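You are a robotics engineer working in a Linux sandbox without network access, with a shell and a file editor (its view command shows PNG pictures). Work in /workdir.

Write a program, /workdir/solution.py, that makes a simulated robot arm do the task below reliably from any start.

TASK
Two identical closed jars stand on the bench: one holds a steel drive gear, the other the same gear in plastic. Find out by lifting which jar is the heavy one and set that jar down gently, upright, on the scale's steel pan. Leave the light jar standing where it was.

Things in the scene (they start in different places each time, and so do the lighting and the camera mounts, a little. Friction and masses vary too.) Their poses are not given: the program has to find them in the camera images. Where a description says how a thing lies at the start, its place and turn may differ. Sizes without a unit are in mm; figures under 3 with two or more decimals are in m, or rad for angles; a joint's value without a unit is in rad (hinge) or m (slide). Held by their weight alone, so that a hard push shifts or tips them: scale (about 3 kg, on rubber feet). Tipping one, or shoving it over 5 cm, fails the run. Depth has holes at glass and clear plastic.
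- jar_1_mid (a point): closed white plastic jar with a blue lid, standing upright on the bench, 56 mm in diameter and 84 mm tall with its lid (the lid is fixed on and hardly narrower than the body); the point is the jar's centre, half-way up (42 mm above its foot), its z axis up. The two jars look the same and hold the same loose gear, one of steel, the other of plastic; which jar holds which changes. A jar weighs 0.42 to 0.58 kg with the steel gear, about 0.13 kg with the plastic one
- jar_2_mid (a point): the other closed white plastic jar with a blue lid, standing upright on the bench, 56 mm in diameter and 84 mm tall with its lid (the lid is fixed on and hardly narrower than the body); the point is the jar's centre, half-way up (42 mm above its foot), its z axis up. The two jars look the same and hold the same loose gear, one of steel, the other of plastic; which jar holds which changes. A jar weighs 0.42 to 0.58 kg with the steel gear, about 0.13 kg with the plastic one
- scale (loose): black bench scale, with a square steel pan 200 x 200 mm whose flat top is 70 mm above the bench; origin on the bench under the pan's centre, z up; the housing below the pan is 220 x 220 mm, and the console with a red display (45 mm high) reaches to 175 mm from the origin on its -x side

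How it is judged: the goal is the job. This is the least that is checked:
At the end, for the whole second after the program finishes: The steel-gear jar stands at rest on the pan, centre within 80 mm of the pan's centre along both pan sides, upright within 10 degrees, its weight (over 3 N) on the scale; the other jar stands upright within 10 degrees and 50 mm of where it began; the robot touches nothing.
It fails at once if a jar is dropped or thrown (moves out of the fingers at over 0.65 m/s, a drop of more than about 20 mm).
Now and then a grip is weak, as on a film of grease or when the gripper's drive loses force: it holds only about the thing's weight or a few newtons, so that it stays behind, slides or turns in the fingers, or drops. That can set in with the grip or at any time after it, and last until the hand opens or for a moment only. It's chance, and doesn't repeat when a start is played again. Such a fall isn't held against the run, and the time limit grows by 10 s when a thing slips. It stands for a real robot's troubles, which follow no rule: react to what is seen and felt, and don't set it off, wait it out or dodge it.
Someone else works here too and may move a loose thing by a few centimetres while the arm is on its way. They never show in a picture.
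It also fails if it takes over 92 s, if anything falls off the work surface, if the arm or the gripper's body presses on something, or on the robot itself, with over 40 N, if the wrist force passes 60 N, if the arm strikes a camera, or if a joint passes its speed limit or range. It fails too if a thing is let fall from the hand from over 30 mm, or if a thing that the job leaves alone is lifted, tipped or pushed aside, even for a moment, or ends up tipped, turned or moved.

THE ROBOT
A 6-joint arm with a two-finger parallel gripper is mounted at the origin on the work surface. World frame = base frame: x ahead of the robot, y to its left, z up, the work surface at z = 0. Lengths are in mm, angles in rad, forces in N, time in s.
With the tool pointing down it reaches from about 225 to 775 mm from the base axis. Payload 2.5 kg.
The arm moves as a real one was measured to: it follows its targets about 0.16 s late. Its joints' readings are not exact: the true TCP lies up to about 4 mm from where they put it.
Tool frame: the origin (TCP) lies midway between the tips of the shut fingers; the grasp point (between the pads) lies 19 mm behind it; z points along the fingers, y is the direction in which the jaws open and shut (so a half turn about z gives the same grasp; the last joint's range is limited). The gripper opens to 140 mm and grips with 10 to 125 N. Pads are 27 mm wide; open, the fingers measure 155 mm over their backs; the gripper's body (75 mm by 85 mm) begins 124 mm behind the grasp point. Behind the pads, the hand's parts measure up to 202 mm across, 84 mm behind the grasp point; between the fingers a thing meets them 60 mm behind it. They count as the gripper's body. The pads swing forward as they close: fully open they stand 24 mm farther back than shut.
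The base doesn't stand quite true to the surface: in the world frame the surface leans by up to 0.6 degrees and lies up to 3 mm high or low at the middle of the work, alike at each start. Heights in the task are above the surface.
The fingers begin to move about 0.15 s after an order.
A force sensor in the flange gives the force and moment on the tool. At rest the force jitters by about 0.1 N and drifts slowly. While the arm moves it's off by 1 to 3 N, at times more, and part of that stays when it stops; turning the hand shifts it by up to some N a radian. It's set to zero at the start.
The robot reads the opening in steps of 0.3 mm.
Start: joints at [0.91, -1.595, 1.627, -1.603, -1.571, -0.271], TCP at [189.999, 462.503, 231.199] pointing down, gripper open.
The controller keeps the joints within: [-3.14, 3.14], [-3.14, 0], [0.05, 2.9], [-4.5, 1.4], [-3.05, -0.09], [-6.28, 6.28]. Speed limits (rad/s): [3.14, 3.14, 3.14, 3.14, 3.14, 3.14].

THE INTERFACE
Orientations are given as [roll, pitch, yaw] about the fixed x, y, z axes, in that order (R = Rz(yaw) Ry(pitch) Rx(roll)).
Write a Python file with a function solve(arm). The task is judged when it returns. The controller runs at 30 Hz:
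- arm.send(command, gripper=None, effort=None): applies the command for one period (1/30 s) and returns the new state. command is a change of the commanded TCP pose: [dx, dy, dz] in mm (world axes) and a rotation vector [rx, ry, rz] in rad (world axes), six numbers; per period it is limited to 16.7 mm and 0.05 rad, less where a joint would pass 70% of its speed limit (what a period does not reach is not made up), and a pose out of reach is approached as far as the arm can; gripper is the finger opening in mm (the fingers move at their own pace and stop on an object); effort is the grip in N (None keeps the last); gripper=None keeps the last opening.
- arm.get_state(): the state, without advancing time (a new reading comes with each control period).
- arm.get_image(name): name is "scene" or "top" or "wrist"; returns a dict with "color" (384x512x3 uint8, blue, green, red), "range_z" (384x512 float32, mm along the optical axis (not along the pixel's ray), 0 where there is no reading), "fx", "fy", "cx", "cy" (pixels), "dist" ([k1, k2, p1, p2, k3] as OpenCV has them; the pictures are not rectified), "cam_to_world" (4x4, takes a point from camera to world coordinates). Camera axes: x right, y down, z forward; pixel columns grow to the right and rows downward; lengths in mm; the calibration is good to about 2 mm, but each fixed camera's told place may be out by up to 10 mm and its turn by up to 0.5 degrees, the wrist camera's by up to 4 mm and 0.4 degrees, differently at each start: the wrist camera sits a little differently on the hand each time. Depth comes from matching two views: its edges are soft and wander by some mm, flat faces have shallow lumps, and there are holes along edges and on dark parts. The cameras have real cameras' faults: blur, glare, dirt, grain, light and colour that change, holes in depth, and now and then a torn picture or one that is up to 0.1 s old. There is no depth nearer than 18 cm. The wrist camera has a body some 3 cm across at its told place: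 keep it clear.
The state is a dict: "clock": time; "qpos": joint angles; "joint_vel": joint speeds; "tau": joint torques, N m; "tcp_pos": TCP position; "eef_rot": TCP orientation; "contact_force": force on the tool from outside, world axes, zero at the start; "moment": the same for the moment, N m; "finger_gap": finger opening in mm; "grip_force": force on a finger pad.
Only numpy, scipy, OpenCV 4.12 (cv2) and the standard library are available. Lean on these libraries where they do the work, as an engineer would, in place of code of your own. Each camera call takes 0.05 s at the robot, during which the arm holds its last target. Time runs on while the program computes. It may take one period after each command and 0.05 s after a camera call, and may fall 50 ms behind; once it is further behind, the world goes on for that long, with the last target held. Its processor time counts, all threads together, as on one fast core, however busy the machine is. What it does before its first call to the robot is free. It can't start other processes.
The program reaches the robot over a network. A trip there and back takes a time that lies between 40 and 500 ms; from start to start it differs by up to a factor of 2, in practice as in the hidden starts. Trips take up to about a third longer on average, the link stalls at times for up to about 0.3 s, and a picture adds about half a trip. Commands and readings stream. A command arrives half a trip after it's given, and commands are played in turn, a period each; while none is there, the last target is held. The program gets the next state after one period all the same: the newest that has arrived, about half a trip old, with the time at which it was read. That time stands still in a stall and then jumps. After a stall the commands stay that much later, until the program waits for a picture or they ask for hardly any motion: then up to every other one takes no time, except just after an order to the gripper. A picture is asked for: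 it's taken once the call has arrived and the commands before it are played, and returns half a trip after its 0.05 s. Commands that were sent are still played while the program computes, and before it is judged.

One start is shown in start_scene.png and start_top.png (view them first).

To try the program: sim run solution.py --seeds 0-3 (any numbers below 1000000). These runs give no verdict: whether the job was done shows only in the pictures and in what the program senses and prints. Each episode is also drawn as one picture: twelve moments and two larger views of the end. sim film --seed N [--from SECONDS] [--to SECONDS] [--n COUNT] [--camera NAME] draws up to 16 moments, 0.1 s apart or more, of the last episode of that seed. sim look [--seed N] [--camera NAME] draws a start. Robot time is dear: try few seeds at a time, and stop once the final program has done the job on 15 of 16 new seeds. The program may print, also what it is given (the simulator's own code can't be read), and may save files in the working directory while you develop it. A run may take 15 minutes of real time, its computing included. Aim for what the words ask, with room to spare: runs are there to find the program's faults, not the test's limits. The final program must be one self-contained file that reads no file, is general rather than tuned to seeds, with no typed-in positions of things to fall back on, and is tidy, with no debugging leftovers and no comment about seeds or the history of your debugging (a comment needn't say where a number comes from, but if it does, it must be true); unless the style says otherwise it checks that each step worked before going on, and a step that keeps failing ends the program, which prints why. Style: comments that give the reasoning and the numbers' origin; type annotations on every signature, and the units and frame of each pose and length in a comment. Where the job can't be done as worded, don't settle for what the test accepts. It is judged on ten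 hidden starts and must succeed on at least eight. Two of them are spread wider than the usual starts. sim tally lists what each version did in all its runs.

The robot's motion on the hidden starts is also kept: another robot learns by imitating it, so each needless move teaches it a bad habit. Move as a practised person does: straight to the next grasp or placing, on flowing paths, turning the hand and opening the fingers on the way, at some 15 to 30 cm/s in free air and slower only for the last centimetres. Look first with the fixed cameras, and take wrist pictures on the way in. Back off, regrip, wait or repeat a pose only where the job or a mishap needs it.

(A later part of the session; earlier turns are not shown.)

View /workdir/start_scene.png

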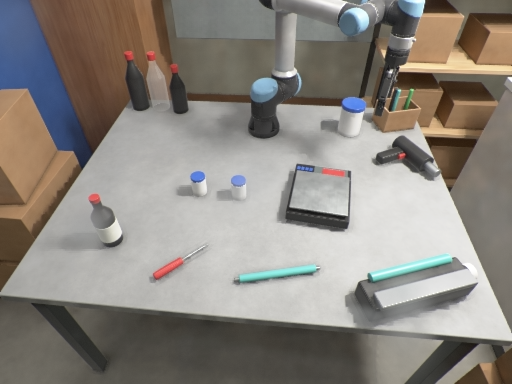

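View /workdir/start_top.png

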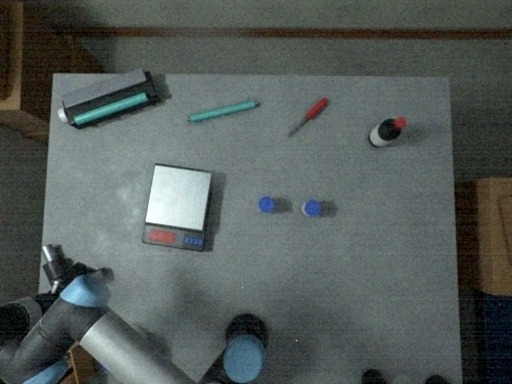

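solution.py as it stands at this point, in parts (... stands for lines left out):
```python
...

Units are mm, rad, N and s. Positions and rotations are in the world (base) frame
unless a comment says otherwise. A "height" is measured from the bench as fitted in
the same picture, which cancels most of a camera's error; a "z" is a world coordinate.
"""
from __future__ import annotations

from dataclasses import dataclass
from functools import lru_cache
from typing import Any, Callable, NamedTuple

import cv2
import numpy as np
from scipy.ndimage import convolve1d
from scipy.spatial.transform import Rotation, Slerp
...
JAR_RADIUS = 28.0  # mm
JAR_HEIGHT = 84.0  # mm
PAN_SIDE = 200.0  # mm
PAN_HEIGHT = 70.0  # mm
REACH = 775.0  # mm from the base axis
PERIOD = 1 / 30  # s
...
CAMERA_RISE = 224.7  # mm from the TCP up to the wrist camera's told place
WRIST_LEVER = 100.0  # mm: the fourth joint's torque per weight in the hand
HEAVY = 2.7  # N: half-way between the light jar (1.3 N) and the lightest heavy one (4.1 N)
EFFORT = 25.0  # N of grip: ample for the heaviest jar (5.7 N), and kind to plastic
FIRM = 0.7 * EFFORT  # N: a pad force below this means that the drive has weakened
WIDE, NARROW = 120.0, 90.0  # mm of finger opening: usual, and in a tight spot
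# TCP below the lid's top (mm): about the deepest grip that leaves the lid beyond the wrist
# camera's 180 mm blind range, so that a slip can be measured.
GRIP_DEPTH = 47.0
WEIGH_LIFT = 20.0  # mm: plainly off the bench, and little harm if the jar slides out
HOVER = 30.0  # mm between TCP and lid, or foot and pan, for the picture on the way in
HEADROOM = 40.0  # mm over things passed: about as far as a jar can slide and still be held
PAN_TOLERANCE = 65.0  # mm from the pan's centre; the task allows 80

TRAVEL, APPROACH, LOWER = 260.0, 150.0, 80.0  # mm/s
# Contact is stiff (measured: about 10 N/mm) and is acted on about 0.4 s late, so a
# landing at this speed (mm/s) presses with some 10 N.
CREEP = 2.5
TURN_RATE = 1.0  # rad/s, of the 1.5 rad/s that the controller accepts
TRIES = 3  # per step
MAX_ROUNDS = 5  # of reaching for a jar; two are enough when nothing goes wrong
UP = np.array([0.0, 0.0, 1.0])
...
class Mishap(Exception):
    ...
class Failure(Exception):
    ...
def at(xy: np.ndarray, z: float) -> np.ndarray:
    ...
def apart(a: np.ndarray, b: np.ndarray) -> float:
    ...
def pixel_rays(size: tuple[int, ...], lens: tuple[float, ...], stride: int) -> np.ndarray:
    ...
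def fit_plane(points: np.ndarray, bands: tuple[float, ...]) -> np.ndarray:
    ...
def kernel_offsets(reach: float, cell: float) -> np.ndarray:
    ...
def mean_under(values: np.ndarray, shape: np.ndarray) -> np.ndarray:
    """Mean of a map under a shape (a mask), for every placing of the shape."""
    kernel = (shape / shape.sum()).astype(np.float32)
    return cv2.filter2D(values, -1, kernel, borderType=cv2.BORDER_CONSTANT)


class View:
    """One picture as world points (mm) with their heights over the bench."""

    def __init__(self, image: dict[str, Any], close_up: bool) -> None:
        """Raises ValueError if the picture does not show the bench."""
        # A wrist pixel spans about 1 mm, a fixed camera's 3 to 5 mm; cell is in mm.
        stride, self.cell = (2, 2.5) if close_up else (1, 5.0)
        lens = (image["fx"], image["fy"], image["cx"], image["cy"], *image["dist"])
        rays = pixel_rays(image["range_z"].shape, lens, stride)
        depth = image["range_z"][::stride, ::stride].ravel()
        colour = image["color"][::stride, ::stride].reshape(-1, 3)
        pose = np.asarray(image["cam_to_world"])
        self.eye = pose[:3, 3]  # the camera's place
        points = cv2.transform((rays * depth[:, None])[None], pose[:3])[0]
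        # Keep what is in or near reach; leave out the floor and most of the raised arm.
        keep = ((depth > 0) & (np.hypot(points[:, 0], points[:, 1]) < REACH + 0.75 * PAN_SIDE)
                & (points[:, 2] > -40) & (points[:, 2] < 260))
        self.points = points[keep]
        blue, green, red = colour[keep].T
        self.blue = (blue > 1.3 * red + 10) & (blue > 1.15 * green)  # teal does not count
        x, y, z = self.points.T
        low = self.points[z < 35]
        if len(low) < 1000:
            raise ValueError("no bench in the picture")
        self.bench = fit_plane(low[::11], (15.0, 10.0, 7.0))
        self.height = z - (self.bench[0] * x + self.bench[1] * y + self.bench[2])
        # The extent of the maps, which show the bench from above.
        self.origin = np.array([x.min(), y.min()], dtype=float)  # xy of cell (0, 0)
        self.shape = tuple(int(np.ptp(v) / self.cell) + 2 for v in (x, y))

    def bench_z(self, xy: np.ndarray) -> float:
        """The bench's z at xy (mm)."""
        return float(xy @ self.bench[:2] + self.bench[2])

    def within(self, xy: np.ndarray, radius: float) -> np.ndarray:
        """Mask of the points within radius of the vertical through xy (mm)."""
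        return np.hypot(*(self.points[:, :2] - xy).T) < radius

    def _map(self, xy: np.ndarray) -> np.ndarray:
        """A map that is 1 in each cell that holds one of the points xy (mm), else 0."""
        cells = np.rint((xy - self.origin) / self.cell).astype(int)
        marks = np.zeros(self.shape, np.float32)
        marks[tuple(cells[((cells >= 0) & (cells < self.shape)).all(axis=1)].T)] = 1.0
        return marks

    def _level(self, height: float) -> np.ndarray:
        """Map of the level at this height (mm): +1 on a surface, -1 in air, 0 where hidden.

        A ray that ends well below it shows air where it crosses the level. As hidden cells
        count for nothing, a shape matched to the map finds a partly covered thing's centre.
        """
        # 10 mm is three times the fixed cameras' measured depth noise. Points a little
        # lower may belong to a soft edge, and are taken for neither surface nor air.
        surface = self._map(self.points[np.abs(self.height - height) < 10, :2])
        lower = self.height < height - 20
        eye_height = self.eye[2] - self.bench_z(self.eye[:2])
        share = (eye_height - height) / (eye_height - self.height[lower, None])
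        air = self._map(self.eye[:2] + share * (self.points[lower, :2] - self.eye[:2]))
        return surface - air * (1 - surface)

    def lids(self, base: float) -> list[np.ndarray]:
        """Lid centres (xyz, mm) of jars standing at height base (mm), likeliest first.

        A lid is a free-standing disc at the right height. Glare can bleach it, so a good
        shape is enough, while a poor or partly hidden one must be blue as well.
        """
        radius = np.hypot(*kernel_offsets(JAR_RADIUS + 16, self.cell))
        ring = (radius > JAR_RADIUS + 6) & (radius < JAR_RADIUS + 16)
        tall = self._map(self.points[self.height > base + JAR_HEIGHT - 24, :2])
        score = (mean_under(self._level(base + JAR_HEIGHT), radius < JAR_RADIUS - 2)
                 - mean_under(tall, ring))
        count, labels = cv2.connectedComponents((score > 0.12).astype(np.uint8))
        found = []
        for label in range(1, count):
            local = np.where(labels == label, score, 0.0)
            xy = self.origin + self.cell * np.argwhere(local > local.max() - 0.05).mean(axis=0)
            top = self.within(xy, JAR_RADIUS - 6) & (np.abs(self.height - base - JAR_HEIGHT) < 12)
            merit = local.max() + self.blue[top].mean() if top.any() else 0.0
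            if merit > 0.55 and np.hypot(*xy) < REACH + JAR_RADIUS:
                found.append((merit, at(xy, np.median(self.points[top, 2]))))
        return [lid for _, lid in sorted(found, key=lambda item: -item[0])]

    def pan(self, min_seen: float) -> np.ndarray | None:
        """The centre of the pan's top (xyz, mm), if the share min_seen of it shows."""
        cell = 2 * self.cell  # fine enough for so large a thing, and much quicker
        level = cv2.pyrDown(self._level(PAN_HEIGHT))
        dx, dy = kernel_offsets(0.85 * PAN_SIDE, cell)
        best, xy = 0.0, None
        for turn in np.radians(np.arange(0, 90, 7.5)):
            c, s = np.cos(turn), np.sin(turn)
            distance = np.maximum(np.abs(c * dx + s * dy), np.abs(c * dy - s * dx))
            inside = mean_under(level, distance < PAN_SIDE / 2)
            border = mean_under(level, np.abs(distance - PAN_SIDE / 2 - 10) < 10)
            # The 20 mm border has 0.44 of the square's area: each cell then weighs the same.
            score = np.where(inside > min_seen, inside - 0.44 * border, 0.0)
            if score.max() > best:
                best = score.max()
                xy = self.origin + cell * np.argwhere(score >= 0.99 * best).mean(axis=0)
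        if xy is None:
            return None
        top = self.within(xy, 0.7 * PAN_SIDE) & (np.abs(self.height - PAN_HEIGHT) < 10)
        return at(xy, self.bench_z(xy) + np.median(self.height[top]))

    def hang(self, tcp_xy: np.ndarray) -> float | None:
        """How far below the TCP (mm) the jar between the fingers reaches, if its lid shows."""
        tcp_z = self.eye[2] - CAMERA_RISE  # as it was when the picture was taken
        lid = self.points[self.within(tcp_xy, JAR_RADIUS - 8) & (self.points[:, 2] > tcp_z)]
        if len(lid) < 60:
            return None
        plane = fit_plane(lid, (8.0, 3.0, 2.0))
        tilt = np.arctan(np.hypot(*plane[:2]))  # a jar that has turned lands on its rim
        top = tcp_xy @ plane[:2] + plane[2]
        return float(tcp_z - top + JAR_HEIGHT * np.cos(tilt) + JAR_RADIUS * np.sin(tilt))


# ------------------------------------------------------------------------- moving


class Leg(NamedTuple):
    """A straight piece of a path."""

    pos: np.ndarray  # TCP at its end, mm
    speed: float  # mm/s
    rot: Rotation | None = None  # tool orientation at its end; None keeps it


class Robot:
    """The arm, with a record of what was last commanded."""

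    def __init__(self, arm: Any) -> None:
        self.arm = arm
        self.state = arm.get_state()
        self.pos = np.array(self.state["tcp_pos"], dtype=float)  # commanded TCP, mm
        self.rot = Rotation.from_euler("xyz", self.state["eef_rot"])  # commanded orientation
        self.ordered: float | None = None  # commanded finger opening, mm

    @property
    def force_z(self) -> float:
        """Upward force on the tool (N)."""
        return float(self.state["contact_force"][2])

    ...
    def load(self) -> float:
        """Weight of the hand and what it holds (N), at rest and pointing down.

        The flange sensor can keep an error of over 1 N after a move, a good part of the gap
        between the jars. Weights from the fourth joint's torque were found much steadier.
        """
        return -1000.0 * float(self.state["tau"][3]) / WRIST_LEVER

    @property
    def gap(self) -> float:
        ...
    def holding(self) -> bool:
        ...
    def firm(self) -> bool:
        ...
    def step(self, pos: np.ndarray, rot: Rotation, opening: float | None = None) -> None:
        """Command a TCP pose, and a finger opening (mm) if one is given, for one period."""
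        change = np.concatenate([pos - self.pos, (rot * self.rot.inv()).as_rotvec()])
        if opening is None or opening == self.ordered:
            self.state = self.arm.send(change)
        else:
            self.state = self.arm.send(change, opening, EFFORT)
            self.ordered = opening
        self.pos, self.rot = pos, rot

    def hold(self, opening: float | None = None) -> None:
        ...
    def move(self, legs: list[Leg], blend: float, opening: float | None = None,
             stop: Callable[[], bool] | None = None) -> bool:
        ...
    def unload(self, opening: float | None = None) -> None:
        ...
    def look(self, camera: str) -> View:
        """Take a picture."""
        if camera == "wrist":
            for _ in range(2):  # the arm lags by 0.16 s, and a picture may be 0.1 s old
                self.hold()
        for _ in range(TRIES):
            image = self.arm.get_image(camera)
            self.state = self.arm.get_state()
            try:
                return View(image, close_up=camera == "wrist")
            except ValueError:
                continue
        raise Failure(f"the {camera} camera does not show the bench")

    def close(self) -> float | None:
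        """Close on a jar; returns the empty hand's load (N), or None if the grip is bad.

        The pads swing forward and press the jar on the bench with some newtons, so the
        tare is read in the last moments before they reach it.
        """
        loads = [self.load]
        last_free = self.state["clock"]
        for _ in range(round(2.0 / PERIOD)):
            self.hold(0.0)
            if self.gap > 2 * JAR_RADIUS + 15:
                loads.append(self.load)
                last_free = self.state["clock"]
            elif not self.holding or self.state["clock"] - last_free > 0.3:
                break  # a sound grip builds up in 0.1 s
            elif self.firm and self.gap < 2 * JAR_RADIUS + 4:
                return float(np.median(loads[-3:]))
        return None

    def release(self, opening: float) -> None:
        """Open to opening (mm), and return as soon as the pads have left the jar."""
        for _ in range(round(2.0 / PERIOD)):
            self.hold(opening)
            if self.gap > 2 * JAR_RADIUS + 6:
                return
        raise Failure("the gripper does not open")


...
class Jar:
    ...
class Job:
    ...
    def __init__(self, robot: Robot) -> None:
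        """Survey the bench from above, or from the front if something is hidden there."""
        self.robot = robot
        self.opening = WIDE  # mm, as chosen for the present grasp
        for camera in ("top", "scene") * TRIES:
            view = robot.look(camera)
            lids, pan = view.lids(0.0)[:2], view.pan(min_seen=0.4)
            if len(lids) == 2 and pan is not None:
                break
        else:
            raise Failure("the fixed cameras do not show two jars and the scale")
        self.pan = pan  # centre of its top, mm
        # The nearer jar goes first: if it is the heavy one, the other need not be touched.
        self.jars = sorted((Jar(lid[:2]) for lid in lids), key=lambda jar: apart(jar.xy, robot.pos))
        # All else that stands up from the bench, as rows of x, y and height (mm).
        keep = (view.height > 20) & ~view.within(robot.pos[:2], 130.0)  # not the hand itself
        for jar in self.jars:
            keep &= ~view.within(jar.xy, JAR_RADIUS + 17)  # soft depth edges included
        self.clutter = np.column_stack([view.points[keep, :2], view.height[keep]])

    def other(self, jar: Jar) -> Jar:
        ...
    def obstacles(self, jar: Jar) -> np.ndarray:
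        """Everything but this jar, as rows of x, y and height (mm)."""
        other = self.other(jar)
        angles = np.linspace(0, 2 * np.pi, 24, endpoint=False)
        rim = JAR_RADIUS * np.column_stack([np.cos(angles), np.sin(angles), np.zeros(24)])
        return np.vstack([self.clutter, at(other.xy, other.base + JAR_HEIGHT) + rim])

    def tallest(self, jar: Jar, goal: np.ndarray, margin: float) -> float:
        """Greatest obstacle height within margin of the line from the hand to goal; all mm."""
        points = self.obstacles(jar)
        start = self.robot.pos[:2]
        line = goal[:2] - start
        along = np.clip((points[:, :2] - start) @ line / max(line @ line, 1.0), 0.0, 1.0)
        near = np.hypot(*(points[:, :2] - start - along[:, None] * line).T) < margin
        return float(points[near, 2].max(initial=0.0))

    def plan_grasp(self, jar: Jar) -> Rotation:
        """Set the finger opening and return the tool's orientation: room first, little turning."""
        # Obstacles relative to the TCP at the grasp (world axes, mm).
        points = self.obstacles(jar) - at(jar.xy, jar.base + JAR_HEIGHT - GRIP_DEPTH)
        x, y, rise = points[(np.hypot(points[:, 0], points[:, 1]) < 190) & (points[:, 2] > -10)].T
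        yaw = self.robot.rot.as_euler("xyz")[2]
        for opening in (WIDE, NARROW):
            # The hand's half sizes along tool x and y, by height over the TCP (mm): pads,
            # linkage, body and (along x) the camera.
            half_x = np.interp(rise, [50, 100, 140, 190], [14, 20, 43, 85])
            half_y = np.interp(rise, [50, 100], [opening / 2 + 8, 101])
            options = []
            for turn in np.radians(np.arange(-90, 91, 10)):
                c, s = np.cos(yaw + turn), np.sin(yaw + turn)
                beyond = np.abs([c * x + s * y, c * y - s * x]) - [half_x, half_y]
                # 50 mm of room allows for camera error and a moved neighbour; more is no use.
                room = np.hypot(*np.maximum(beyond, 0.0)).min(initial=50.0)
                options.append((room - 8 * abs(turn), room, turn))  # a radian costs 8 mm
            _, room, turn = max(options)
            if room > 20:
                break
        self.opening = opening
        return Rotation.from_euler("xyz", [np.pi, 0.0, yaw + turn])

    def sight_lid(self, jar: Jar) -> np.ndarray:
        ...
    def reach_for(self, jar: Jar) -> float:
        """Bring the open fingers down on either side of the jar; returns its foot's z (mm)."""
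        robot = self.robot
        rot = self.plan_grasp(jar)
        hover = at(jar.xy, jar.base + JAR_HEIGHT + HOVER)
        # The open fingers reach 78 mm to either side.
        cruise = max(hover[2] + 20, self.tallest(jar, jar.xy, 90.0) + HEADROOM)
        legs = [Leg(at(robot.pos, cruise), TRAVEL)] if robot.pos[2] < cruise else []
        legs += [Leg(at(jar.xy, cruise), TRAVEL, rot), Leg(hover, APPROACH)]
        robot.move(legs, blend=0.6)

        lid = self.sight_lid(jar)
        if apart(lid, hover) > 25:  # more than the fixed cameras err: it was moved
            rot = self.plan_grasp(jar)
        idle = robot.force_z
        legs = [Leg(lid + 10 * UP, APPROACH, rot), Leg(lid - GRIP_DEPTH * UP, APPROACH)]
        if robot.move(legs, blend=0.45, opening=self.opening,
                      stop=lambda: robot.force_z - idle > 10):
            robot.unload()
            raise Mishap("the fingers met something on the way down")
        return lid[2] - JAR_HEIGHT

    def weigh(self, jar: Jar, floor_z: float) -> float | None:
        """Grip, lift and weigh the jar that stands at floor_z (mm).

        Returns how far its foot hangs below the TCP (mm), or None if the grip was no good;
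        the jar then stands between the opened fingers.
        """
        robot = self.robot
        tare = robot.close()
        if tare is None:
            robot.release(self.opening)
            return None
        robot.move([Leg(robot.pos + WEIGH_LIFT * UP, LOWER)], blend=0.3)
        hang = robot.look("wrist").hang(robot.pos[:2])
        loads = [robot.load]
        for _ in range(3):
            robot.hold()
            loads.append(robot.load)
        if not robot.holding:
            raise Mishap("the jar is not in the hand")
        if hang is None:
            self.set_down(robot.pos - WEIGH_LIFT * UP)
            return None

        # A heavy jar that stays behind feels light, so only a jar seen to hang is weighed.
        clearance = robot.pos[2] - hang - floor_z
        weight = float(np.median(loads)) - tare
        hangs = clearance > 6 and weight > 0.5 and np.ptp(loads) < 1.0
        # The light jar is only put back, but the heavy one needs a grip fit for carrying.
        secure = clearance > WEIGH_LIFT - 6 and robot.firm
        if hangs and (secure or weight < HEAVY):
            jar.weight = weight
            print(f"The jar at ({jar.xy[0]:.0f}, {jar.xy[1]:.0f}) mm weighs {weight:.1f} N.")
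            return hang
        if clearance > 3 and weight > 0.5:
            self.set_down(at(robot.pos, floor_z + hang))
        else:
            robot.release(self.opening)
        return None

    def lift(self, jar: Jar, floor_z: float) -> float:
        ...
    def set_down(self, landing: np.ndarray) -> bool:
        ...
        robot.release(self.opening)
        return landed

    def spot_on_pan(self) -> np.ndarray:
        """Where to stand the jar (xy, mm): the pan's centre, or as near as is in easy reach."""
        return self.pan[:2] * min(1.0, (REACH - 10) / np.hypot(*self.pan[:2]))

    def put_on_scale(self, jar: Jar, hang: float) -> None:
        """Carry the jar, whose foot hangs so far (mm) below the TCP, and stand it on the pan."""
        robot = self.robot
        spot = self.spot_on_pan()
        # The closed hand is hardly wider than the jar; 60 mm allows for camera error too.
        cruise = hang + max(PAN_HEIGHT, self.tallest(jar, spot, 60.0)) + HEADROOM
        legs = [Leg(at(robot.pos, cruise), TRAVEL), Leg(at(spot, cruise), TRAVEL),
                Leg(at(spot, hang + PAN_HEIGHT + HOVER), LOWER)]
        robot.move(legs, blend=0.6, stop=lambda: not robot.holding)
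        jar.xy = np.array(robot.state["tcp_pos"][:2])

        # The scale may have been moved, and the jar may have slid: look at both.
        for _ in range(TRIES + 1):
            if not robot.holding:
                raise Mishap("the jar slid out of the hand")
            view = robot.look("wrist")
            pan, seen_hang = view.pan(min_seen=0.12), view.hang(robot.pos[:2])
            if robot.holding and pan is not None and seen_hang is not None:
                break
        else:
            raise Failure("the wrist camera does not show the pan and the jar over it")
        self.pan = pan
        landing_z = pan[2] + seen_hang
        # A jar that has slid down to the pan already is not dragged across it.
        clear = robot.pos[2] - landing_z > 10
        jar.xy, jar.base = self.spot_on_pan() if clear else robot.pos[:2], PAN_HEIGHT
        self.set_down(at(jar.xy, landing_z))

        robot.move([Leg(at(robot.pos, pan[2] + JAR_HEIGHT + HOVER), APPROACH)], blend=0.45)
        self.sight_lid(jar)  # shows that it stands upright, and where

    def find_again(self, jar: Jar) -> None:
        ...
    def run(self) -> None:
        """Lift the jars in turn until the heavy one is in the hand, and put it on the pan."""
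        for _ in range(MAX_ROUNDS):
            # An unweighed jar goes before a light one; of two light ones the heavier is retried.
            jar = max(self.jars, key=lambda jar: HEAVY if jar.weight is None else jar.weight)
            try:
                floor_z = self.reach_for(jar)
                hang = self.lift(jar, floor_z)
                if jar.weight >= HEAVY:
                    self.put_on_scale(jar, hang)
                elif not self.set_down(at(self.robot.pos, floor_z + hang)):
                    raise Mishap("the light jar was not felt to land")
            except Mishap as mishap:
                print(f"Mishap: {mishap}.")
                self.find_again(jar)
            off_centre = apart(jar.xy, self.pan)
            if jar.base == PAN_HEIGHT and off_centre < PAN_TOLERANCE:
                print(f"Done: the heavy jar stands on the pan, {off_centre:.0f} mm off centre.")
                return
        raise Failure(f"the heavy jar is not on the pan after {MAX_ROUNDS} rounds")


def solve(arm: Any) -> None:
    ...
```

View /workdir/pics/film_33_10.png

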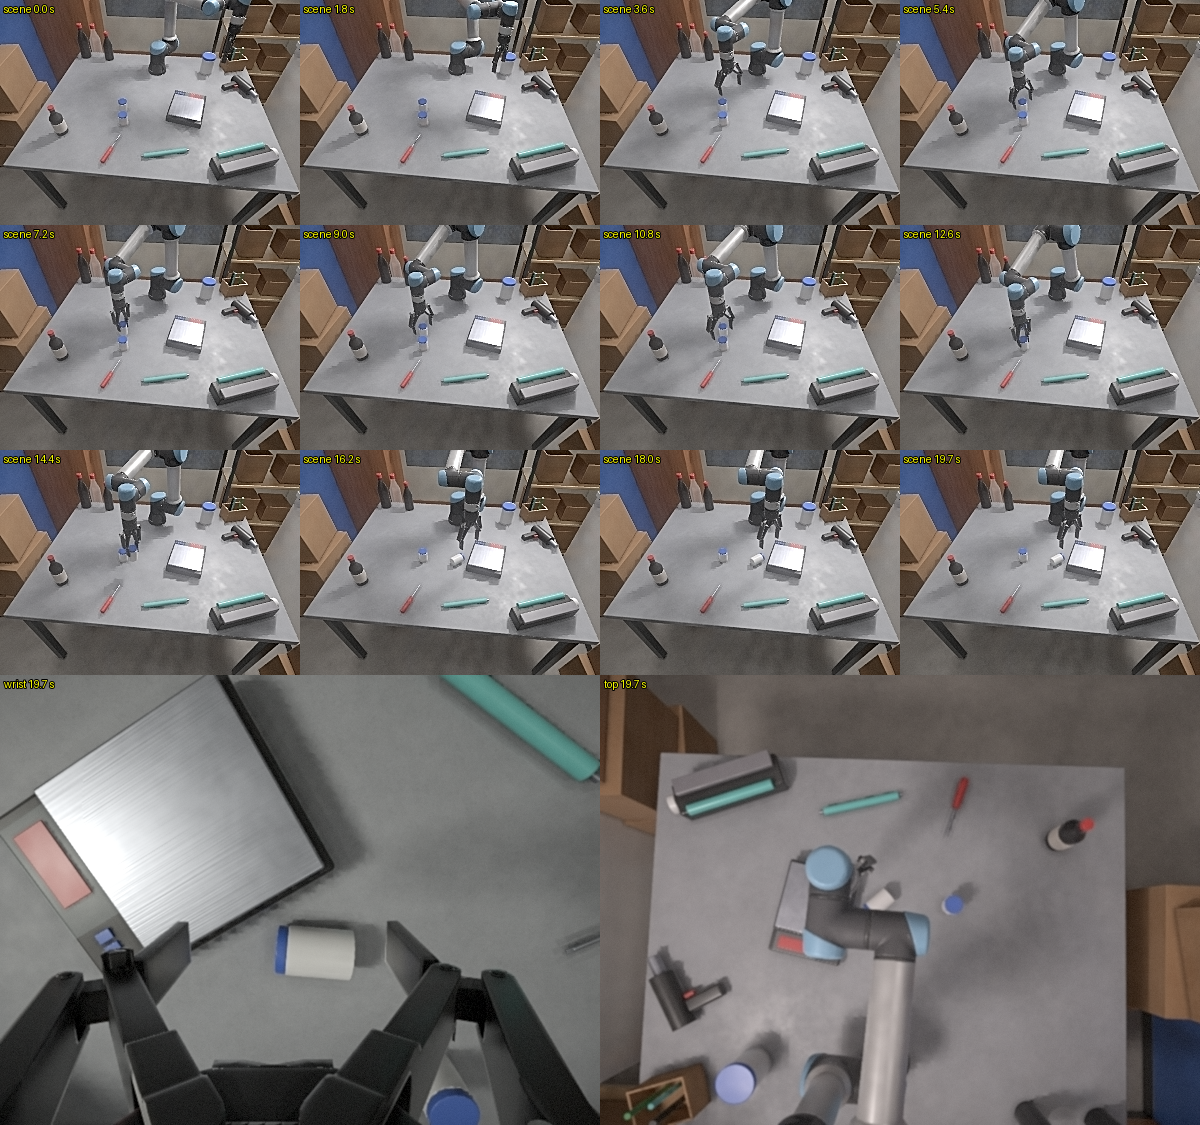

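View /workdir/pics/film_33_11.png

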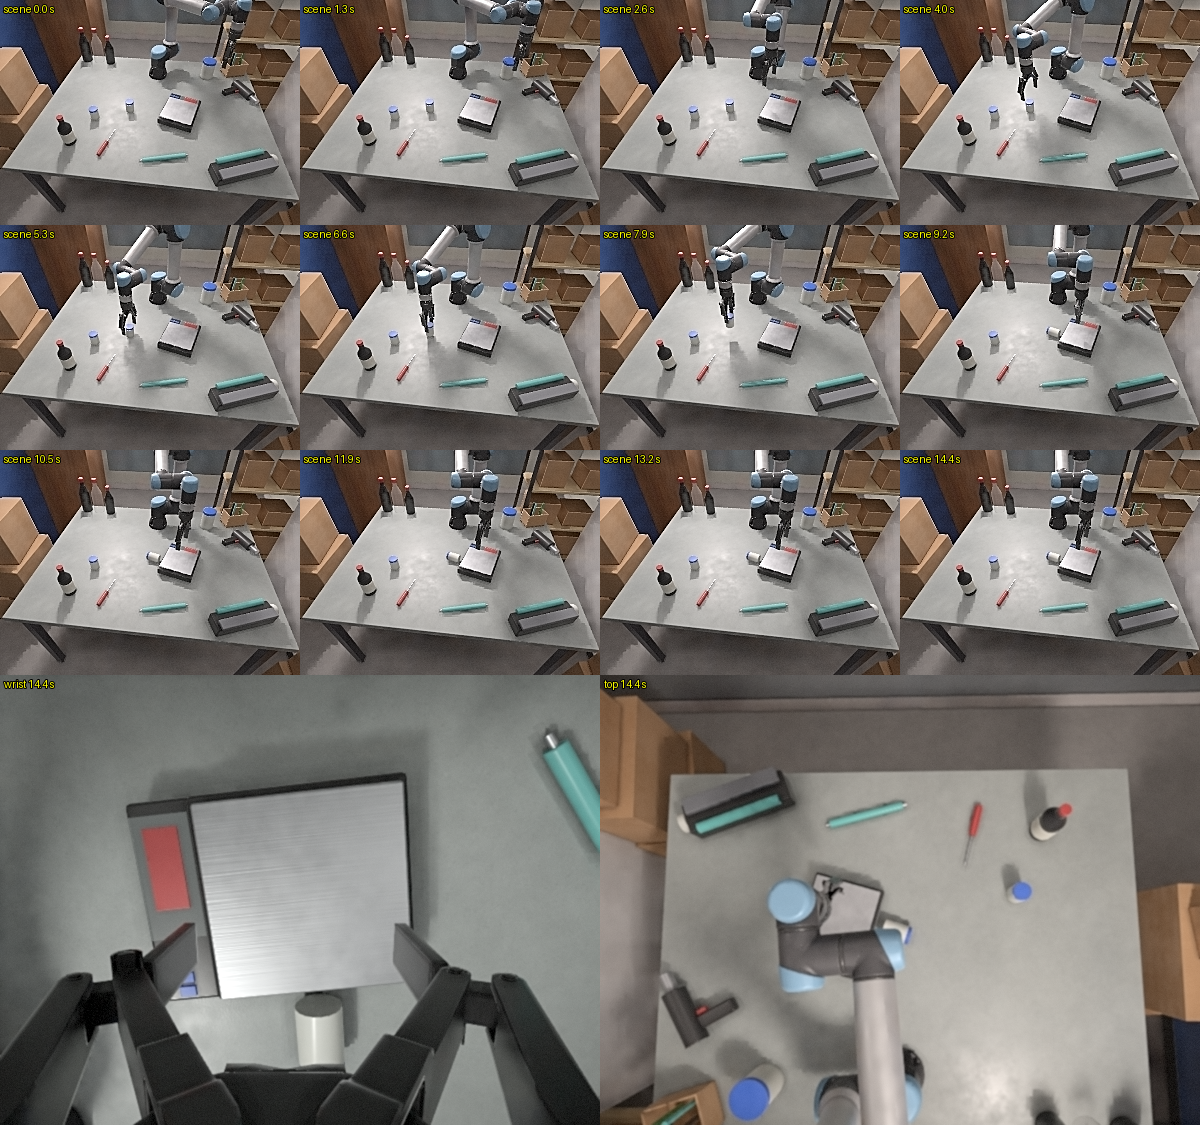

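```bash
cd /workdir; python3 - <<'E'
s=open('/workdir/solution.py').read()
def rep(a,b):
    global s
    assert s.count(a)==1,a
    s=s.replace(a,b)
def between(a,b,new):
    global s
    i=s.index(a);j=s.index(b,i);s=s[:i]+new+s[j:]
rep("from dataclasses import","from collections import deque\nfrom dataclasses import")
rep("PAN_TOLERANCE = 65.0","PAN_TOLERANCE = 50.0")
rep('''        self.state = arm.get_state()
        self.pos = np''','''        self.tares: deque[float] = deque(maxlen=7)  # N, the empty hand's latest loads
        self._read(arm.get_state())
        self.pos = np''')
rep('''    @property
    def force_z''','''    def _read(self, state: dict[str, Any]) -> None:
        """Take in a new state; with the hand open and at rest it serves as a tare too."""
        self.state = state
        if self.gap > 2 * JAR_RADIUS + 15 and np.abs(state["joint_vel"]).max() < 0.01:
            self.tares.append(self._wrist_load())

    def _wrist_load(self) -> float:
        """The fourth joint's torque as a weight (N) on the tool's axis."""
        return -1000.0 * float(self.state["tau"][3]) / WRIST_LEVER

    @property
    def force_z''')
rep('''"""Weight of the hand and what it holds (N), at rest''','''"""Weight of what the hand holds (N), at rest''')
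rep('''        """
        return -1000.0 * float(self.state["tau"][3]) / WRIST_LEVER
''','''        """
        return self._wrist_load() - float(np.median(self.tares))
''')
rep("self.state = self.arm.send(change)","self._read(self.arm.send(change))")
rep("self.state = self.arm.send(change, opening, EFFORT)","self._read(self.arm.send(change, opening, EFFORT))")
rep("self.state = self.arm.get_state()","self._read(self.arm.get_state())")
between("    def close(","    def release",'''    def close(self) -> bool:
        """Close the fingers; True as soon as they grip a jar firmly."""
        last_free = self.state["clock"]
        for _ in range(round(2.0 / PERIOD)):
            self.hold(0.0)
            if self.gap > 2 * JAR_RADIUS + 4:
                last_free = self.state["clock"]
            elif self.holding and self.firm:
                return True
            elif self.state["clock"] - last_free > 0.3:  # a sound grip builds up in 0.1 s
                break
        return False

''')
rep('''        tare = robot.close()
        if tare is None:
''','''        if not robot.close():
''')
rep("float(np.median(loads)) - tare","float(np.median(loads))")
between("    def tallest(","    def plan_grasp",'''    def in_the_way(self, jar: Jar, goal: np.ndarray) -> tuple[float, float]:
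        """What stands along the line from the hand to goal (xy).

        Returns its greatest height and the distance to its start (mm).
        """
        points = self.obstacles(jar)
        start = self.robot.pos[:2]
        length = max(apart(goal, start), 1.0)
        heading = (goal - start) / length
        along = np.clip((points[:, :2] - start) @ heading, 0.0, length)
        # 90 mm to either side holds the open fingers (78 mm), or a carried jar with room
        # for a neighbour that was moved.
        near = np.hypot(*(points[:, :2] - start - along[:, None] * heading).T) < 90
        return float(points[near, 2].max(initial=0.0)), float(along[near].min(initial=length))

''')
rep('''        # The open fingers reach 78 mm to either side.
        cruise = max(hover[2] + 20, self.tallest(jar, jar.xy, 90.0) + HEADROOM)
''','''        tallest, _ = self.in_the_way(jar, jar.xy)
        cruise = max(hover[2] + 20, tallest + HEADROOM)
''')
between("    def put_on_scale","        self.pan = pan\n        landing_z",'''    def carry(self, jar: Jar, hang: float) -> None:
        """Carry the jar, whose foot hangs so far (mm) below the TCP, to above the pan."""
        robot = self.robot
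        spot = self.spot_on_pan()
        tallest, free = self.in_the_way(jar, spot)
        cruise = hang + max(PAN_HEIGHT, tallest) + HEADROOM
        # Climb on a slant, to be up 90 mm before the first obstacle: the jar's radius,
        # the camera's error and a move of the scale.
        share = max(free - 90, 0.0) / max(apart(spot, robot.pos), 1.0)
        crest = robot.pos[:2] + share * (spot - robot.pos[:2])
        legs = [Leg(robot.pos + WEIGH_LIFT * UP, TRAVEL), Leg(at(crest, cruise), TRAVEL),
                Leg(at(spot, cruise), TRAVEL), Leg(at(spot, hang + PAN_HEIGHT + HOVER), LOWER)]
        dropped = robot.move(legs, blend=0.6, stop=lambda: not robot.holding)
        jar.xy = np.array(robot.state["tcp_pos"][:2])
        if dropped:
            raise Mishap("the jar slid out of the hand")

    def stand_on_pan(self, jar: Jar) -> None:
        """Set down the jar held over the pan, raise the hand and see that the jar stands."""
        robot = self.robot
        # The scale may have been moved, and the jar may have slid: look at both.
        for _ in range(TRIES):
            view = robot.look("wrist")
            if not robot.holding:
                raise Mishap("the jar slid out of the hand")
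            pan, hang = view.pan(min_seen=0.12), view.hang(robot.pos[:2])
            if pan is not None and hang is not None:
                break
        else:
            raise Failure("the wrist camera does not show the pan and the jar over it")
''')
rep("pan[2] + seen_hang","pan[2] + hang")
rep('''        jar.xy, jar.base = self.spot_on_pan() if clear else robot.pos[:2], PAN_HEIGHT
''','''        jar.xy = self.spot_on_pan() if clear else robot.pos[:2]
        jar.base = PAN_HEIGHT
''')
rep("        self.sight_lid(jar)  # shows that it stands upright, and where\n","        self.sight_lid(jar)  # only an upright jar shows a lid at that height\n")
rep('''                    self.put_on_scale(jar, hang)
''','''                    self.carry(jar, hang)
                    self.stand_on_pan(jar)
''')
open('/workdir/solution.py','w').write(s)
E
awk 'length>100' solution.py; sed -n '/^class Robot/,$p' solution.py; sim run solution.py --seeds 100-103
```

```text
                    if apart(lid, jar.xy) < 90 and apart(lid, self.other(jar).xy) > 1.2 * JAR_RADIUS]
            found = [seen for seen in found if apart(seen.xy, self.other(jar).xy) > 1.5 * JAR_RADIUS]
class Robot:
    """The arm, with a record of what was last commanded."""

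    def __init__(self, arm: Any) -> None:
        self.arm = arm
        self.tares: deque[float] = deque(maxlen=7)  # N, the empty hand's latest loads
        self._read(arm.get_state())
        self.pos = np.array(self.state["tcp_pos"], dtype=float)  # commanded TCP, mm
        self.rot = Rotation.from_euler("xyz", self.state["eef_rot"])  # commanded orientation
        self.ordered: float | None = None  # commanded finger opening, mm

    def _read(self, state: dict[str, Any]) -> None:
        """Take in a new state; with the hand open and at rest it serves as a tare too."""
        self.state = state
        if self.gap > 2 * JAR_RADIUS + 15 and np.abs(state["joint_vel"]).max() < 0.01:
            self.tares.append(self._wrist_load())

    def _wrist_load(self) -> float:
        """The fourth joint's torque as a weight (N) on the tool's axis."""
        return -1000.0 * float(self.state["tau"][3]) / WRIST_LEVER

    @property
    def force_z(self) -> float:
        """Upward force on the tool (N)."""
        return float(self.state["contact_force"][2])

    @property
    def load(self) -> float:
        """Weight of what the hand holds (N), at rest and pointing down.

        The flange sensor can keep an error of over 1 N after a move, a good part of the gap
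        between the jars. Weights from the fourth joint's torque were found much steadier.
        """
        return self._wrist_load() - float(np.median(self.tares))

    @property
    def gap(self) -> float:
        """Finger opening (mm)."""
        return float(self.state["finger_gap"])

    @property
    def holding(self) -> bool:
        """Whether fingers ordered shut are still kept apart by a jar."""
        return self.gap > 2 * JAR_RADIUS - 8

    @property
    def firm(self) -> bool:
        """Whether the pads press about as hard as ordered."""
        return self.state["grip_force"] > FIRM

    def step(self, pos: np.ndarray, rot: Rotation, opening: float | None = None) -> None:
        """Command a TCP pose, and a finger opening (mm) if one is given, for one period."""
        change = np.concatenate([pos - self.pos, (rot * self.rot.inv()).as_rotvec()])
        if opening is None or opening == self.ordered:
            self._read(self.arm.send(change))
        else:
            self._read(self.arm.send(change, opening, EFFORT))
            self.ordered = opening
        self.pos, self.rot = pos, rot

    def hold(self, opening: float | None = None) -> None:
        """Stay put for one period, ordering a finger opening (mm) if one is given."""
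        self.step(self.pos, self.rot, opening)

    def move(self, legs: list[Leg], blend: float, opening: float | None = None,
             stop: Callable[[], bool] | None = None) -> bool:
        """Run through the legs without halting; True if stop() cut the move short.

        Averaging the path over blend (s) rounds its corners and eases it in and out.
        """
        times, points, rots = [0.0], [self.pos], [self.rot]
        for leg in legs:
            rot = rots[-1] if leg.rot is None else leg.rot
            turn = (rot * rots[-1].inv()).magnitude()
            length = np.linalg.norm(leg.pos - points[-1])
            times.append(times[-1] + max(length / leg.speed, turn / TURN_RATE, 1e-3))
            points.append(leg.pos)
            rots.append(rot)
        window = np.hanning(2 * round(blend / PERIOD / 2) + 1)
        lead = len(window) // 2 - 1  # periods by which averaging lengthens each end
        clock = np.arange(1 - lead, np.ceil(times[-1] / PERIOD) + lead + 1) * PERIOD
        knots = np.column_stack([points, times])  # the time column paces the turning
        path = np.column_stack([np.interp(clock, times, column) for column in knots.T])
        path = convolve1d(path, window / window.sum(), axis=0, mode="nearest")
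        turns = Slerp(times, Rotation.concatenate(rots))(np.clip(path[:, 3], 0.0, times[-1]))
        for i, pos in enumerate(path[:, :3]):
            self.step(pos, turns[i], opening)
            if stop is not None and stop():
                return True
        return False

    def unload(self, opening: float | None = None) -> None:
        """After a touch, take back the descent that was commanded but is not yet made."""
        rise = max(self.state["tcp_pos"][2] - self.pos[2], 0.0)
        steps = int(rise / 15) + 1  # the controller takes 16.7 mm a period at most
        for _ in range(steps):
            self.step(self.pos + rise / steps * UP, self.rot, opening)

    def look(self, camera: str) -> View:
        """Take a picture."""
        if camera == "wrist":
            for _ in range(2):  # the arm lags by 0.16 s, and a picture may be 0.1 s old
                self.hold()
        for _ in range(TRIES):
            image = self.arm.get_image(camera)
            self._read(self.arm.get_state())
            try:
                return View(image, close_up=camera == "wrist")
            except ValueError:
                continue
        raise Failure(f"the {camera} camera does not show the bench")

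    def close(self) -> bool:
        """Close the fingers; True as soon as they grip a jar firmly."""
        last_free = self.state["clock"]
        for _ in range(round(2.0 / PERIOD)):
            self.hold(0.0)
            if self.gap > 2 * JAR_RADIUS + 4:
                last_free = self.state["clock"]
            elif self.holding and self.firm:
                return True
            elif self.state["clock"] - last_free > 0.3:  # a sound grip builds up in 0.1 s
                break
        return False

    def release(self, opening: float) -> None:
        """Open to opening (mm), and return as soon as the pads have left the jar."""
        for _ in range(round(2.0 / PERIOD)):
            self.hold(opening)
            if self.gap > 2 * JAR_RADIUS + 6:
                return
        raise Failure("the gripper does not open")


# ------------------------------------------------------------------------- the job


@dataclass
class Jar:
    """What is known about one jar."""

    xy: np.ndarray  # mm
    base: float = 0.0  # height of what it stands on, mm
    weight: float | None = None  # N, once it has been lifted


class Job:
    """Knows where things are, and weighs and places the jars."""

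    def __init__(self, robot: Robot) -> None:
        """Survey the bench from above, or from the front if something is hidden there."""
        self.robot = robot
        self.opening = WIDE  # mm, as chosen for the present grasp
        for camera in ("top", "scene") * TRIES:
            view = robot.look(camera)
            lids, pan = view.lids(0.0)[:2], view.pan(min_seen=0.4)
            if len(lids) == 2 and pan is not None:
                break
        else:
            raise Failure("the fixed cameras do not show two jars and the scale")
        self.pan = pan  # centre of its top, mm
        # The nearer jar goes first: if it is the heavy one, the other need not be touched.
        self.jars = sorted((Jar(lid[:2]) for lid in lids), key=lambda jar: apart(jar.xy, robot.pos))
        # All else that stands up from the bench, as rows of x, y and height (mm).
        keep = (view.height > 20) & ~view.within(robot.pos[:2], 130.0)  # not the hand itself
        for jar in self.jars:
            keep &= ~view.within(jar.xy, JAR_RADIUS + 17)  # soft depth edges included
        self.clutter = np.column_stack([view.points[keep, :2], view.height[keep]])

    def other(self, jar: Jar) -> Jar:
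        """The second jar of the pair."""
        return self.jars[1] if jar is self.jars[0] else self.jars[0]

    def obstacles(self, jar: Jar) -> np.ndarray:
        """Everything but this jar, as rows of x, y and height (mm)."""
        other = self.other(jar)
        angles = np.linspace(0, 2 * np.pi, 24, endpoint=False)
        rim = JAR_RADIUS * np.column_stack([np.cos(angles), np.sin(angles), np.zeros(24)])
        return np.vstack([self.clutter, at(other.xy, other.base + JAR_HEIGHT) + rim])

    def in_the_way(self, jar: Jar, goal: np.ndarray) -> tuple[float, float]:
        """What stands along the line from the hand to goal (xy).

        Returns its greatest height and the distance to its start (mm).
        """
        points = self.obstacles(jar)
        start = self.robot.pos[:2]
        length = max(apart(goal, start), 1.0)
        heading = (goal - start) / length
        along = np.clip((points[:, :2] - start) @ heading, 0.0, length)
        # 90 mm to either side holds the open fingers (78 mm), or a carried jar with room
        # for a neighbour that was moved.
        near = np.hypot(*(points[:, :2] - start - along[:, None] * heading).T) < 90
        return float(points[near, 2].max(initial=0.0)), float(along[near].min(initial=length))

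    def plan_grasp(self, jar: Jar) -> Rotation:
        """Set the finger opening and return the tool's orientation: room first, little turning."""
        # Obstacles relative to the TCP at the grasp (world axes, mm).
        points = self.obstacles(jar) - at(jar.xy, jar.base + JAR_HEIGHT - GRIP_DEPTH)
        x, y, rise = points[(np.hypot(points[:, 0], points[:, 1]) < 190) & (points[:, 2] > -10)].T
        yaw = self.robot.rot.as_euler("xyz")[2]
        for opening in (WIDE, NARROW):
            # The hand's half sizes along tool x and y, by height over the TCP (mm): pads,
            # linkage, body and (along x) the camera.
            half_x = np.interp(rise, [50, 100, 140, 190], [14, 20, 43, 85])
            half_y = np.interp(rise, [50, 100], [opening / 2 + 8, 101])
            options = []
            for turn in np.radians(np.arange(-90, 91, 10)):
                c, s = np.cos(yaw + turn), np.sin(yaw + turn)
                beyond = np.abs([c * x + s * y, c * y - s * x]) - [half_x, half_y]
                # 50 mm of room allows for camera error and a moved neighbour; more is no use.
                room = np.hypot(*np.maximum(beyond, 0.0)).min(initial=50.0)
                options.append((room - 8 * abs(turn), room, turn))  # a radian costs 8 mm
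            _, room, turn = max(options)
            if room > 20:
                break
        self.opening = opening
        return Rotation.from_euler("xyz", [np.pi, 0.0, yaw + turn])

    def sight_lid(self, jar: Jar) -> np.ndarray:
        """Find the jar with the wrist camera; returns its lid's centre (xyz, mm)."""
        for _ in range(2):  # a picture may be torn
            # It may have been moved by some cm, but the other jar's lid is not to be taken.
            lids = [lid for lid in self.robot.look("wrist").lids(jar.base)
                    if apart(lid, jar.xy) < 90 and apart(lid, self.other(jar).xy) > 1.2 * JAR_RADIUS]
            if lids:
                lid = min(lids, key=lambda lid: apart(lid, jar.xy))
                jar.xy = lid[:2]
                return lid
        raise Mishap("the jar is not where it was seen")

    def reach_for(self, jar: Jar) -> float:
        """Bring the open fingers down on either side of the jar; returns its foot's z (mm)."""
        robot = self.robot
        rot = self.plan_grasp(jar)
        hover = at(jar.xy, jar.base + JAR_HEIGHT + HOVER)
        tallest, _ = self.in_the_way(jar, jar.xy)
        cruise = max(hover[2] + 20, tallest + HEADROOM)
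        legs = [Leg(at(robot.pos, cruise), TRAVEL)] if robot.pos[2] < cruise else []
        legs += [Leg(at(jar.xy, cruise), TRAVEL, rot), Leg(hover, APPROACH)]
        robot.move(legs, blend=0.6)

        lid = self.sight_lid(jar)
        if apart(lid, hover) > 25:  # more than the fixed cameras err: it was moved
            rot = self.plan_grasp(jar)
        idle = robot.force_z
        legs = [Leg(lid + 10 * UP, APPROACH, rot), Leg(lid - GRIP_DEPTH * UP, APPROACH)]
        if robot.move(legs, blend=0.45, opening=self.opening,
                      stop=lambda: robot.force_z - idle > 10):
            robot.unload()
            raise Mishap("the fingers met something on the way down")
        return lid[2] - JAR_HEIGHT

    def weigh(self, jar: Jar, floor_z: float) -> float | None:
        """Grip, lift and weigh the jar that stands at floor_z (mm).

        Returns how far its foot hangs below the TCP (mm), or None if the grip was no good;
        the jar then stands between the opened fingers.
        """
        robot = self.robot
        if not robot.close():
            robot.release(self.opening)
            return None
        robot.move([Leg(robot.pos + WEIGH_LIFT * UP, LOWER)], blend=0.3)
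        hang = robot.look("wrist").hang(robot.pos[:2])
        loads = [robot.load]
        for _ in range(3):
            robot.hold()
            loads.append(robot.load)
        if not robot.holding:
            raise Mishap("the jar is not in the hand")
        if hang is None:
            self.set_down(robot.pos - WEIGH_LIFT * UP)
            return None

        # A heavy jar that stays behind feels light, so only a jar seen to hang is weighed.
        clearance = robot.pos[2] - hang - floor_z
        weight = float(np.median(loads))
        hangs = clearance > 6 and weight > 0.5 and np.ptp(loads) < 1.0
        # The light jar is only put back, but the heavy one needs a grip fit for carrying.
        secure = clearance > WEIGH_LIFT - 6 and robot.firm
        if hangs and (secure or weight < HEAVY):
            jar.weight = weight
            print(f"The jar at ({jar.xy[0]:.0f}, {jar.xy[1]:.0f}) mm weighs {weight:.1f} N.")
            return hang
        if clearance > 3 and weight > 0.5:
            self.set_down(at(robot.pos, floor_z + hang))
        else:
            robot.release(self.opening)
        return None

    def lift(self, jar: Jar, floor_z: float) -> float:
        """Weigh the jar at floor_z, regripping if need be; returns its hang (both mm)."""
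        for attempt in range(TRIES):
            if attempt > 0:
                print("The grip did not hold: gripping again.")
                lid = self.sight_lid(jar)
                if apart(lid, self.robot.pos) > 15:  # too far to slide across between the pads
                    raise Mishap("the jar has shifted out from between the fingers")
                self.robot.move([Leg(lid - GRIP_DEPTH * UP, LOWER)], blend=0.3)
            hang = self.weigh(jar, floor_z)
            if hang is not None:
                return hang
        raise Mishap("the jar keeps slipping")

    def set_down(self, landing: np.ndarray) -> bool:
        """Lower the jar and let go; True if it was felt to land.

        landing is the TCP (mm) at which the foot should touch; the wrist camera was found
        to tell this within about 1 mm, so only that much is left to creep.
        """
        robot = self.robot
        hanging = robot.force_z
        legs = [Leg(landing + 1.3 * UP, LOWER), Leg(landing - 4 * UP, CREEP)]
        if apart(landing, robot.pos) > 5:  # sideways only while well clear
            legs.insert(0, Leg(at(landing, (landing[2] + robot.pos[2]) / 2), APPROACH))
        # 3 N is above the sensor's error at these speeds.
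        landed = robot.move(legs, blend=0.4,
                            stop=lambda: robot.force_z - hanging > 3 or not robot.holding)
        robot.unload(self.opening)
        robot.release(self.opening)
        return landed

    def spot_on_pan(self) -> np.ndarray:
        """Where to stand the jar (xy, mm): the pan's centre, or as near as is in easy reach."""
        return self.pan[:2] * min(1.0, (REACH - 10) / np.hypot(*self.pan[:2]))

    def carry(self, jar: Jar, hang: float) -> None:
        """Carry the jar, whose foot hangs so far (mm) below the TCP, to above the pan."""
        robot = self.robot
        spot = self.spot_on_pan()
        tallest, free = self.in_the_way(jar, spot)
        cruise = hang + max(PAN_HEIGHT, tallest) + HEADROOM
        # Climb on a slant, to be up 90 mm before the first obstacle: the jar's radius,
        # the camera's error and a move of the scale.
        share = max(free - 90, 0.0) / max(apart(spot, robot.pos), 1.0)
        crest = robot.pos[:2] + share * (spot - robot.pos[:2])
        legs = [Leg(robot.pos + WEIGH_LIFT * UP, TRAVEL), Leg(at(crest, cruise), TRAVEL),
                Leg(at(spot, cruise), TRAVEL), Leg(at(spot, hang + PAN_HEIGHT + HOVER), LOWER)]
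        dropped = robot.move(legs, blend=0.6, stop=lambda: not robot.holding)
        jar.xy = np.array(robot.state["tcp_pos"][:2])
        if dropped:
            raise Mishap("the jar slid out of the hand")

    def stand_on_pan(self, jar: Jar) -> None:
        """Set down the jar held over the pan, raise the hand and see that the jar stands."""
        robot = self.robot
        # The scale may have been moved, and the jar may have slid: look at both.
        for _ in range(TRIES):
            view = robot.look("wrist")
            if not robot.holding:
                raise Mishap("the jar slid out of the hand")
            pan, hang = view.pan(min_seen=0.12), view.hang(robot.pos[:2])
            if pan is not None and hang is not None:
                break
        else:
            raise Failure("the wrist camera does not show the pan and the jar over it")
        self.pan = pan
        landing_z = pan[2] + hang
        # A jar that has slid down to the pan already is not dragged across it.
        clear = robot.pos[2] - landing_z > 10
        jar.xy = self.spot_on_pan() if clear else robot.pos[:2]
        jar.base = PAN_HEIGHT
        self.set_down(at(jar.xy, landing_z))

        robot.move([Leg(at(robot.pos, pan[2] + JAR_HEIGHT + HOVER), APPROACH)], blend=0.45)
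        self.sight_lid(jar)  # only an upright jar shows a lid at that height

    def find_again(self, jar: Jar) -> None:
        """After a mishap, raise the open hand clear of all jars and find this one."""
        robot = self.robot
        robot.release(self.opening)
        clear_z = max(robot.pos[2], PAN_HEIGHT + JAR_HEIGHT + HOVER)
        robot.move([Leg(at(robot.pos, clear_z), APPROACH)], blend=0.45)
        for camera in ("scene", "top", "wrist") * 2:
            view = robot.look(camera)
            found = [Jar(lid[:2]) for lid in view.lids(0.0)]
            found += [Jar(lid[:2], PAN_HEIGHT) for lid in view.lids(PAN_HEIGHT)
                      if apart(lid, self.pan) < 0.8 * PAN_SIDE]
            found = [seen for seen in found if apart(seen.xy, self.other(jar).xy) > 1.5 * JAR_RADIUS]
            if found:
                seen = min(found, key=lambda seen: apart(seen.xy, jar.xy))
                jar.xy, jar.base = seen.xy, seen.base
                pan = view.pan(min_seen=0.3)  # from the same picture, so that errors cancel
                if pan is not None:
                    self.pan = pan
                return
        raise Failure("the jar is nowhere to be seen standing upright")

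    def run(self) -> None:
        """Lift the jars in turn until the heavy one is in the hand, and put it on the pan."""
        for _ in range(MAX_ROUNDS):
            # An unweighed jar goes before a light one; of two light ones the heavier is retried.
            jar = max(self.jars, key=lambda jar: HEAVY if jar.weight is None else jar.weight)
            try:
                floor_z = self.reach_for(jar)
                hang = self.lift(jar, floor_z)
                if jar.weight >= HEAVY:
                    self.carry(jar, hang)
                    self.stand_on_pan(jar)
                elif not self.set_down(at(self.robot.pos, floor_z + hang)):
                    raise Mishap("the light jar was not felt to land")
            except Mishap as mishap:
                print(f"Mishap: {mishap}.")
                self.find_again(jar)
            off_centre = apart(jar.xy, self.pan)
            if jar.base == PAN_HEIGHT and off_centre < PAN_TOLERANCE:
                print(f"Done: the heavy jar stands on the pan, {off_centre:.0f} mm off centre.")
                return
        raise Failure(f"the heavy jar is not on the pan after {MAX_ROUNDS} rounds")


def solve(arm: Any) -> None:
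    """Do the job, or print why it could not be done."""
    try:
        Job(Robot(arm)).run()
    except Failure as reason:
        print(f"Stopped: {reason}.")
seed 100: ran (14.49 s, 0.05 s of it while the program computed)
  peaks (forces smoothed over 0.04 s; joint_speed as a share of its limit): {'wrist_N': 7.96, 'joint_speed': 0.22}
  printed:
    The jar at (436, 16) mm weighs 4.8 N.
    Done: the heavy jar stands on the pan, 1 mm off centre.
seed 101: ran (23.32 s, 0.06 s of it while the program computed)
  peaks (forces smoothed over 0.04 s; joint_speed as a share of its limit): {'wrist_N': 17.68, 'joint_speed': 0.25}
  printed:
    The jar at (411, -138) mm weighs 1.3 N.
    The jar at (499, -314) mm weighs 4.8 N.
    Done: the heavy jar stands on the pan, 0 mm off centre.
seed 102: ran (16.84 s, 0.07 s of it while the program computed)
  peaks (forces smoothed over 0.04 s; joint_speed as a share of its limit): {'wrist_N': 5.61, 'joint_speed': 0.29}; upsets: ['scale was moved 26 mm at 10.5 s']
  printed:
    The jar at (377, -282) mm weighs 4.4 N.
    Done: the heavy jar stands on the pan, 1 mm off centre.
seed 103: ran (13.19 s, 0.05 s of it while the program computed)
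  peaks (forces smoothed over 0.04 s; joint_speed as a share of its limit): {'wrist_N': 6.39, 'joint_speed': 0.2}; upsets: ['scale was moved 18 mm at 1.8 s']
  printed:
    The jar at (504, -37) mm weighs 4.3 N.
    Done: the heavy jar stands on the pan, 2 mm off centre.
seed 100 drawn, picture: /workdir/pics/film_37_100.png
seed 101 drawn, picture: /workdir/pics/film_37_101.png
seed 102 drawn, picture: /workdir/pics/film_37_102.png
seed 103 drawn, picture: /workdir/pics/film_37_103.png
4 run
```

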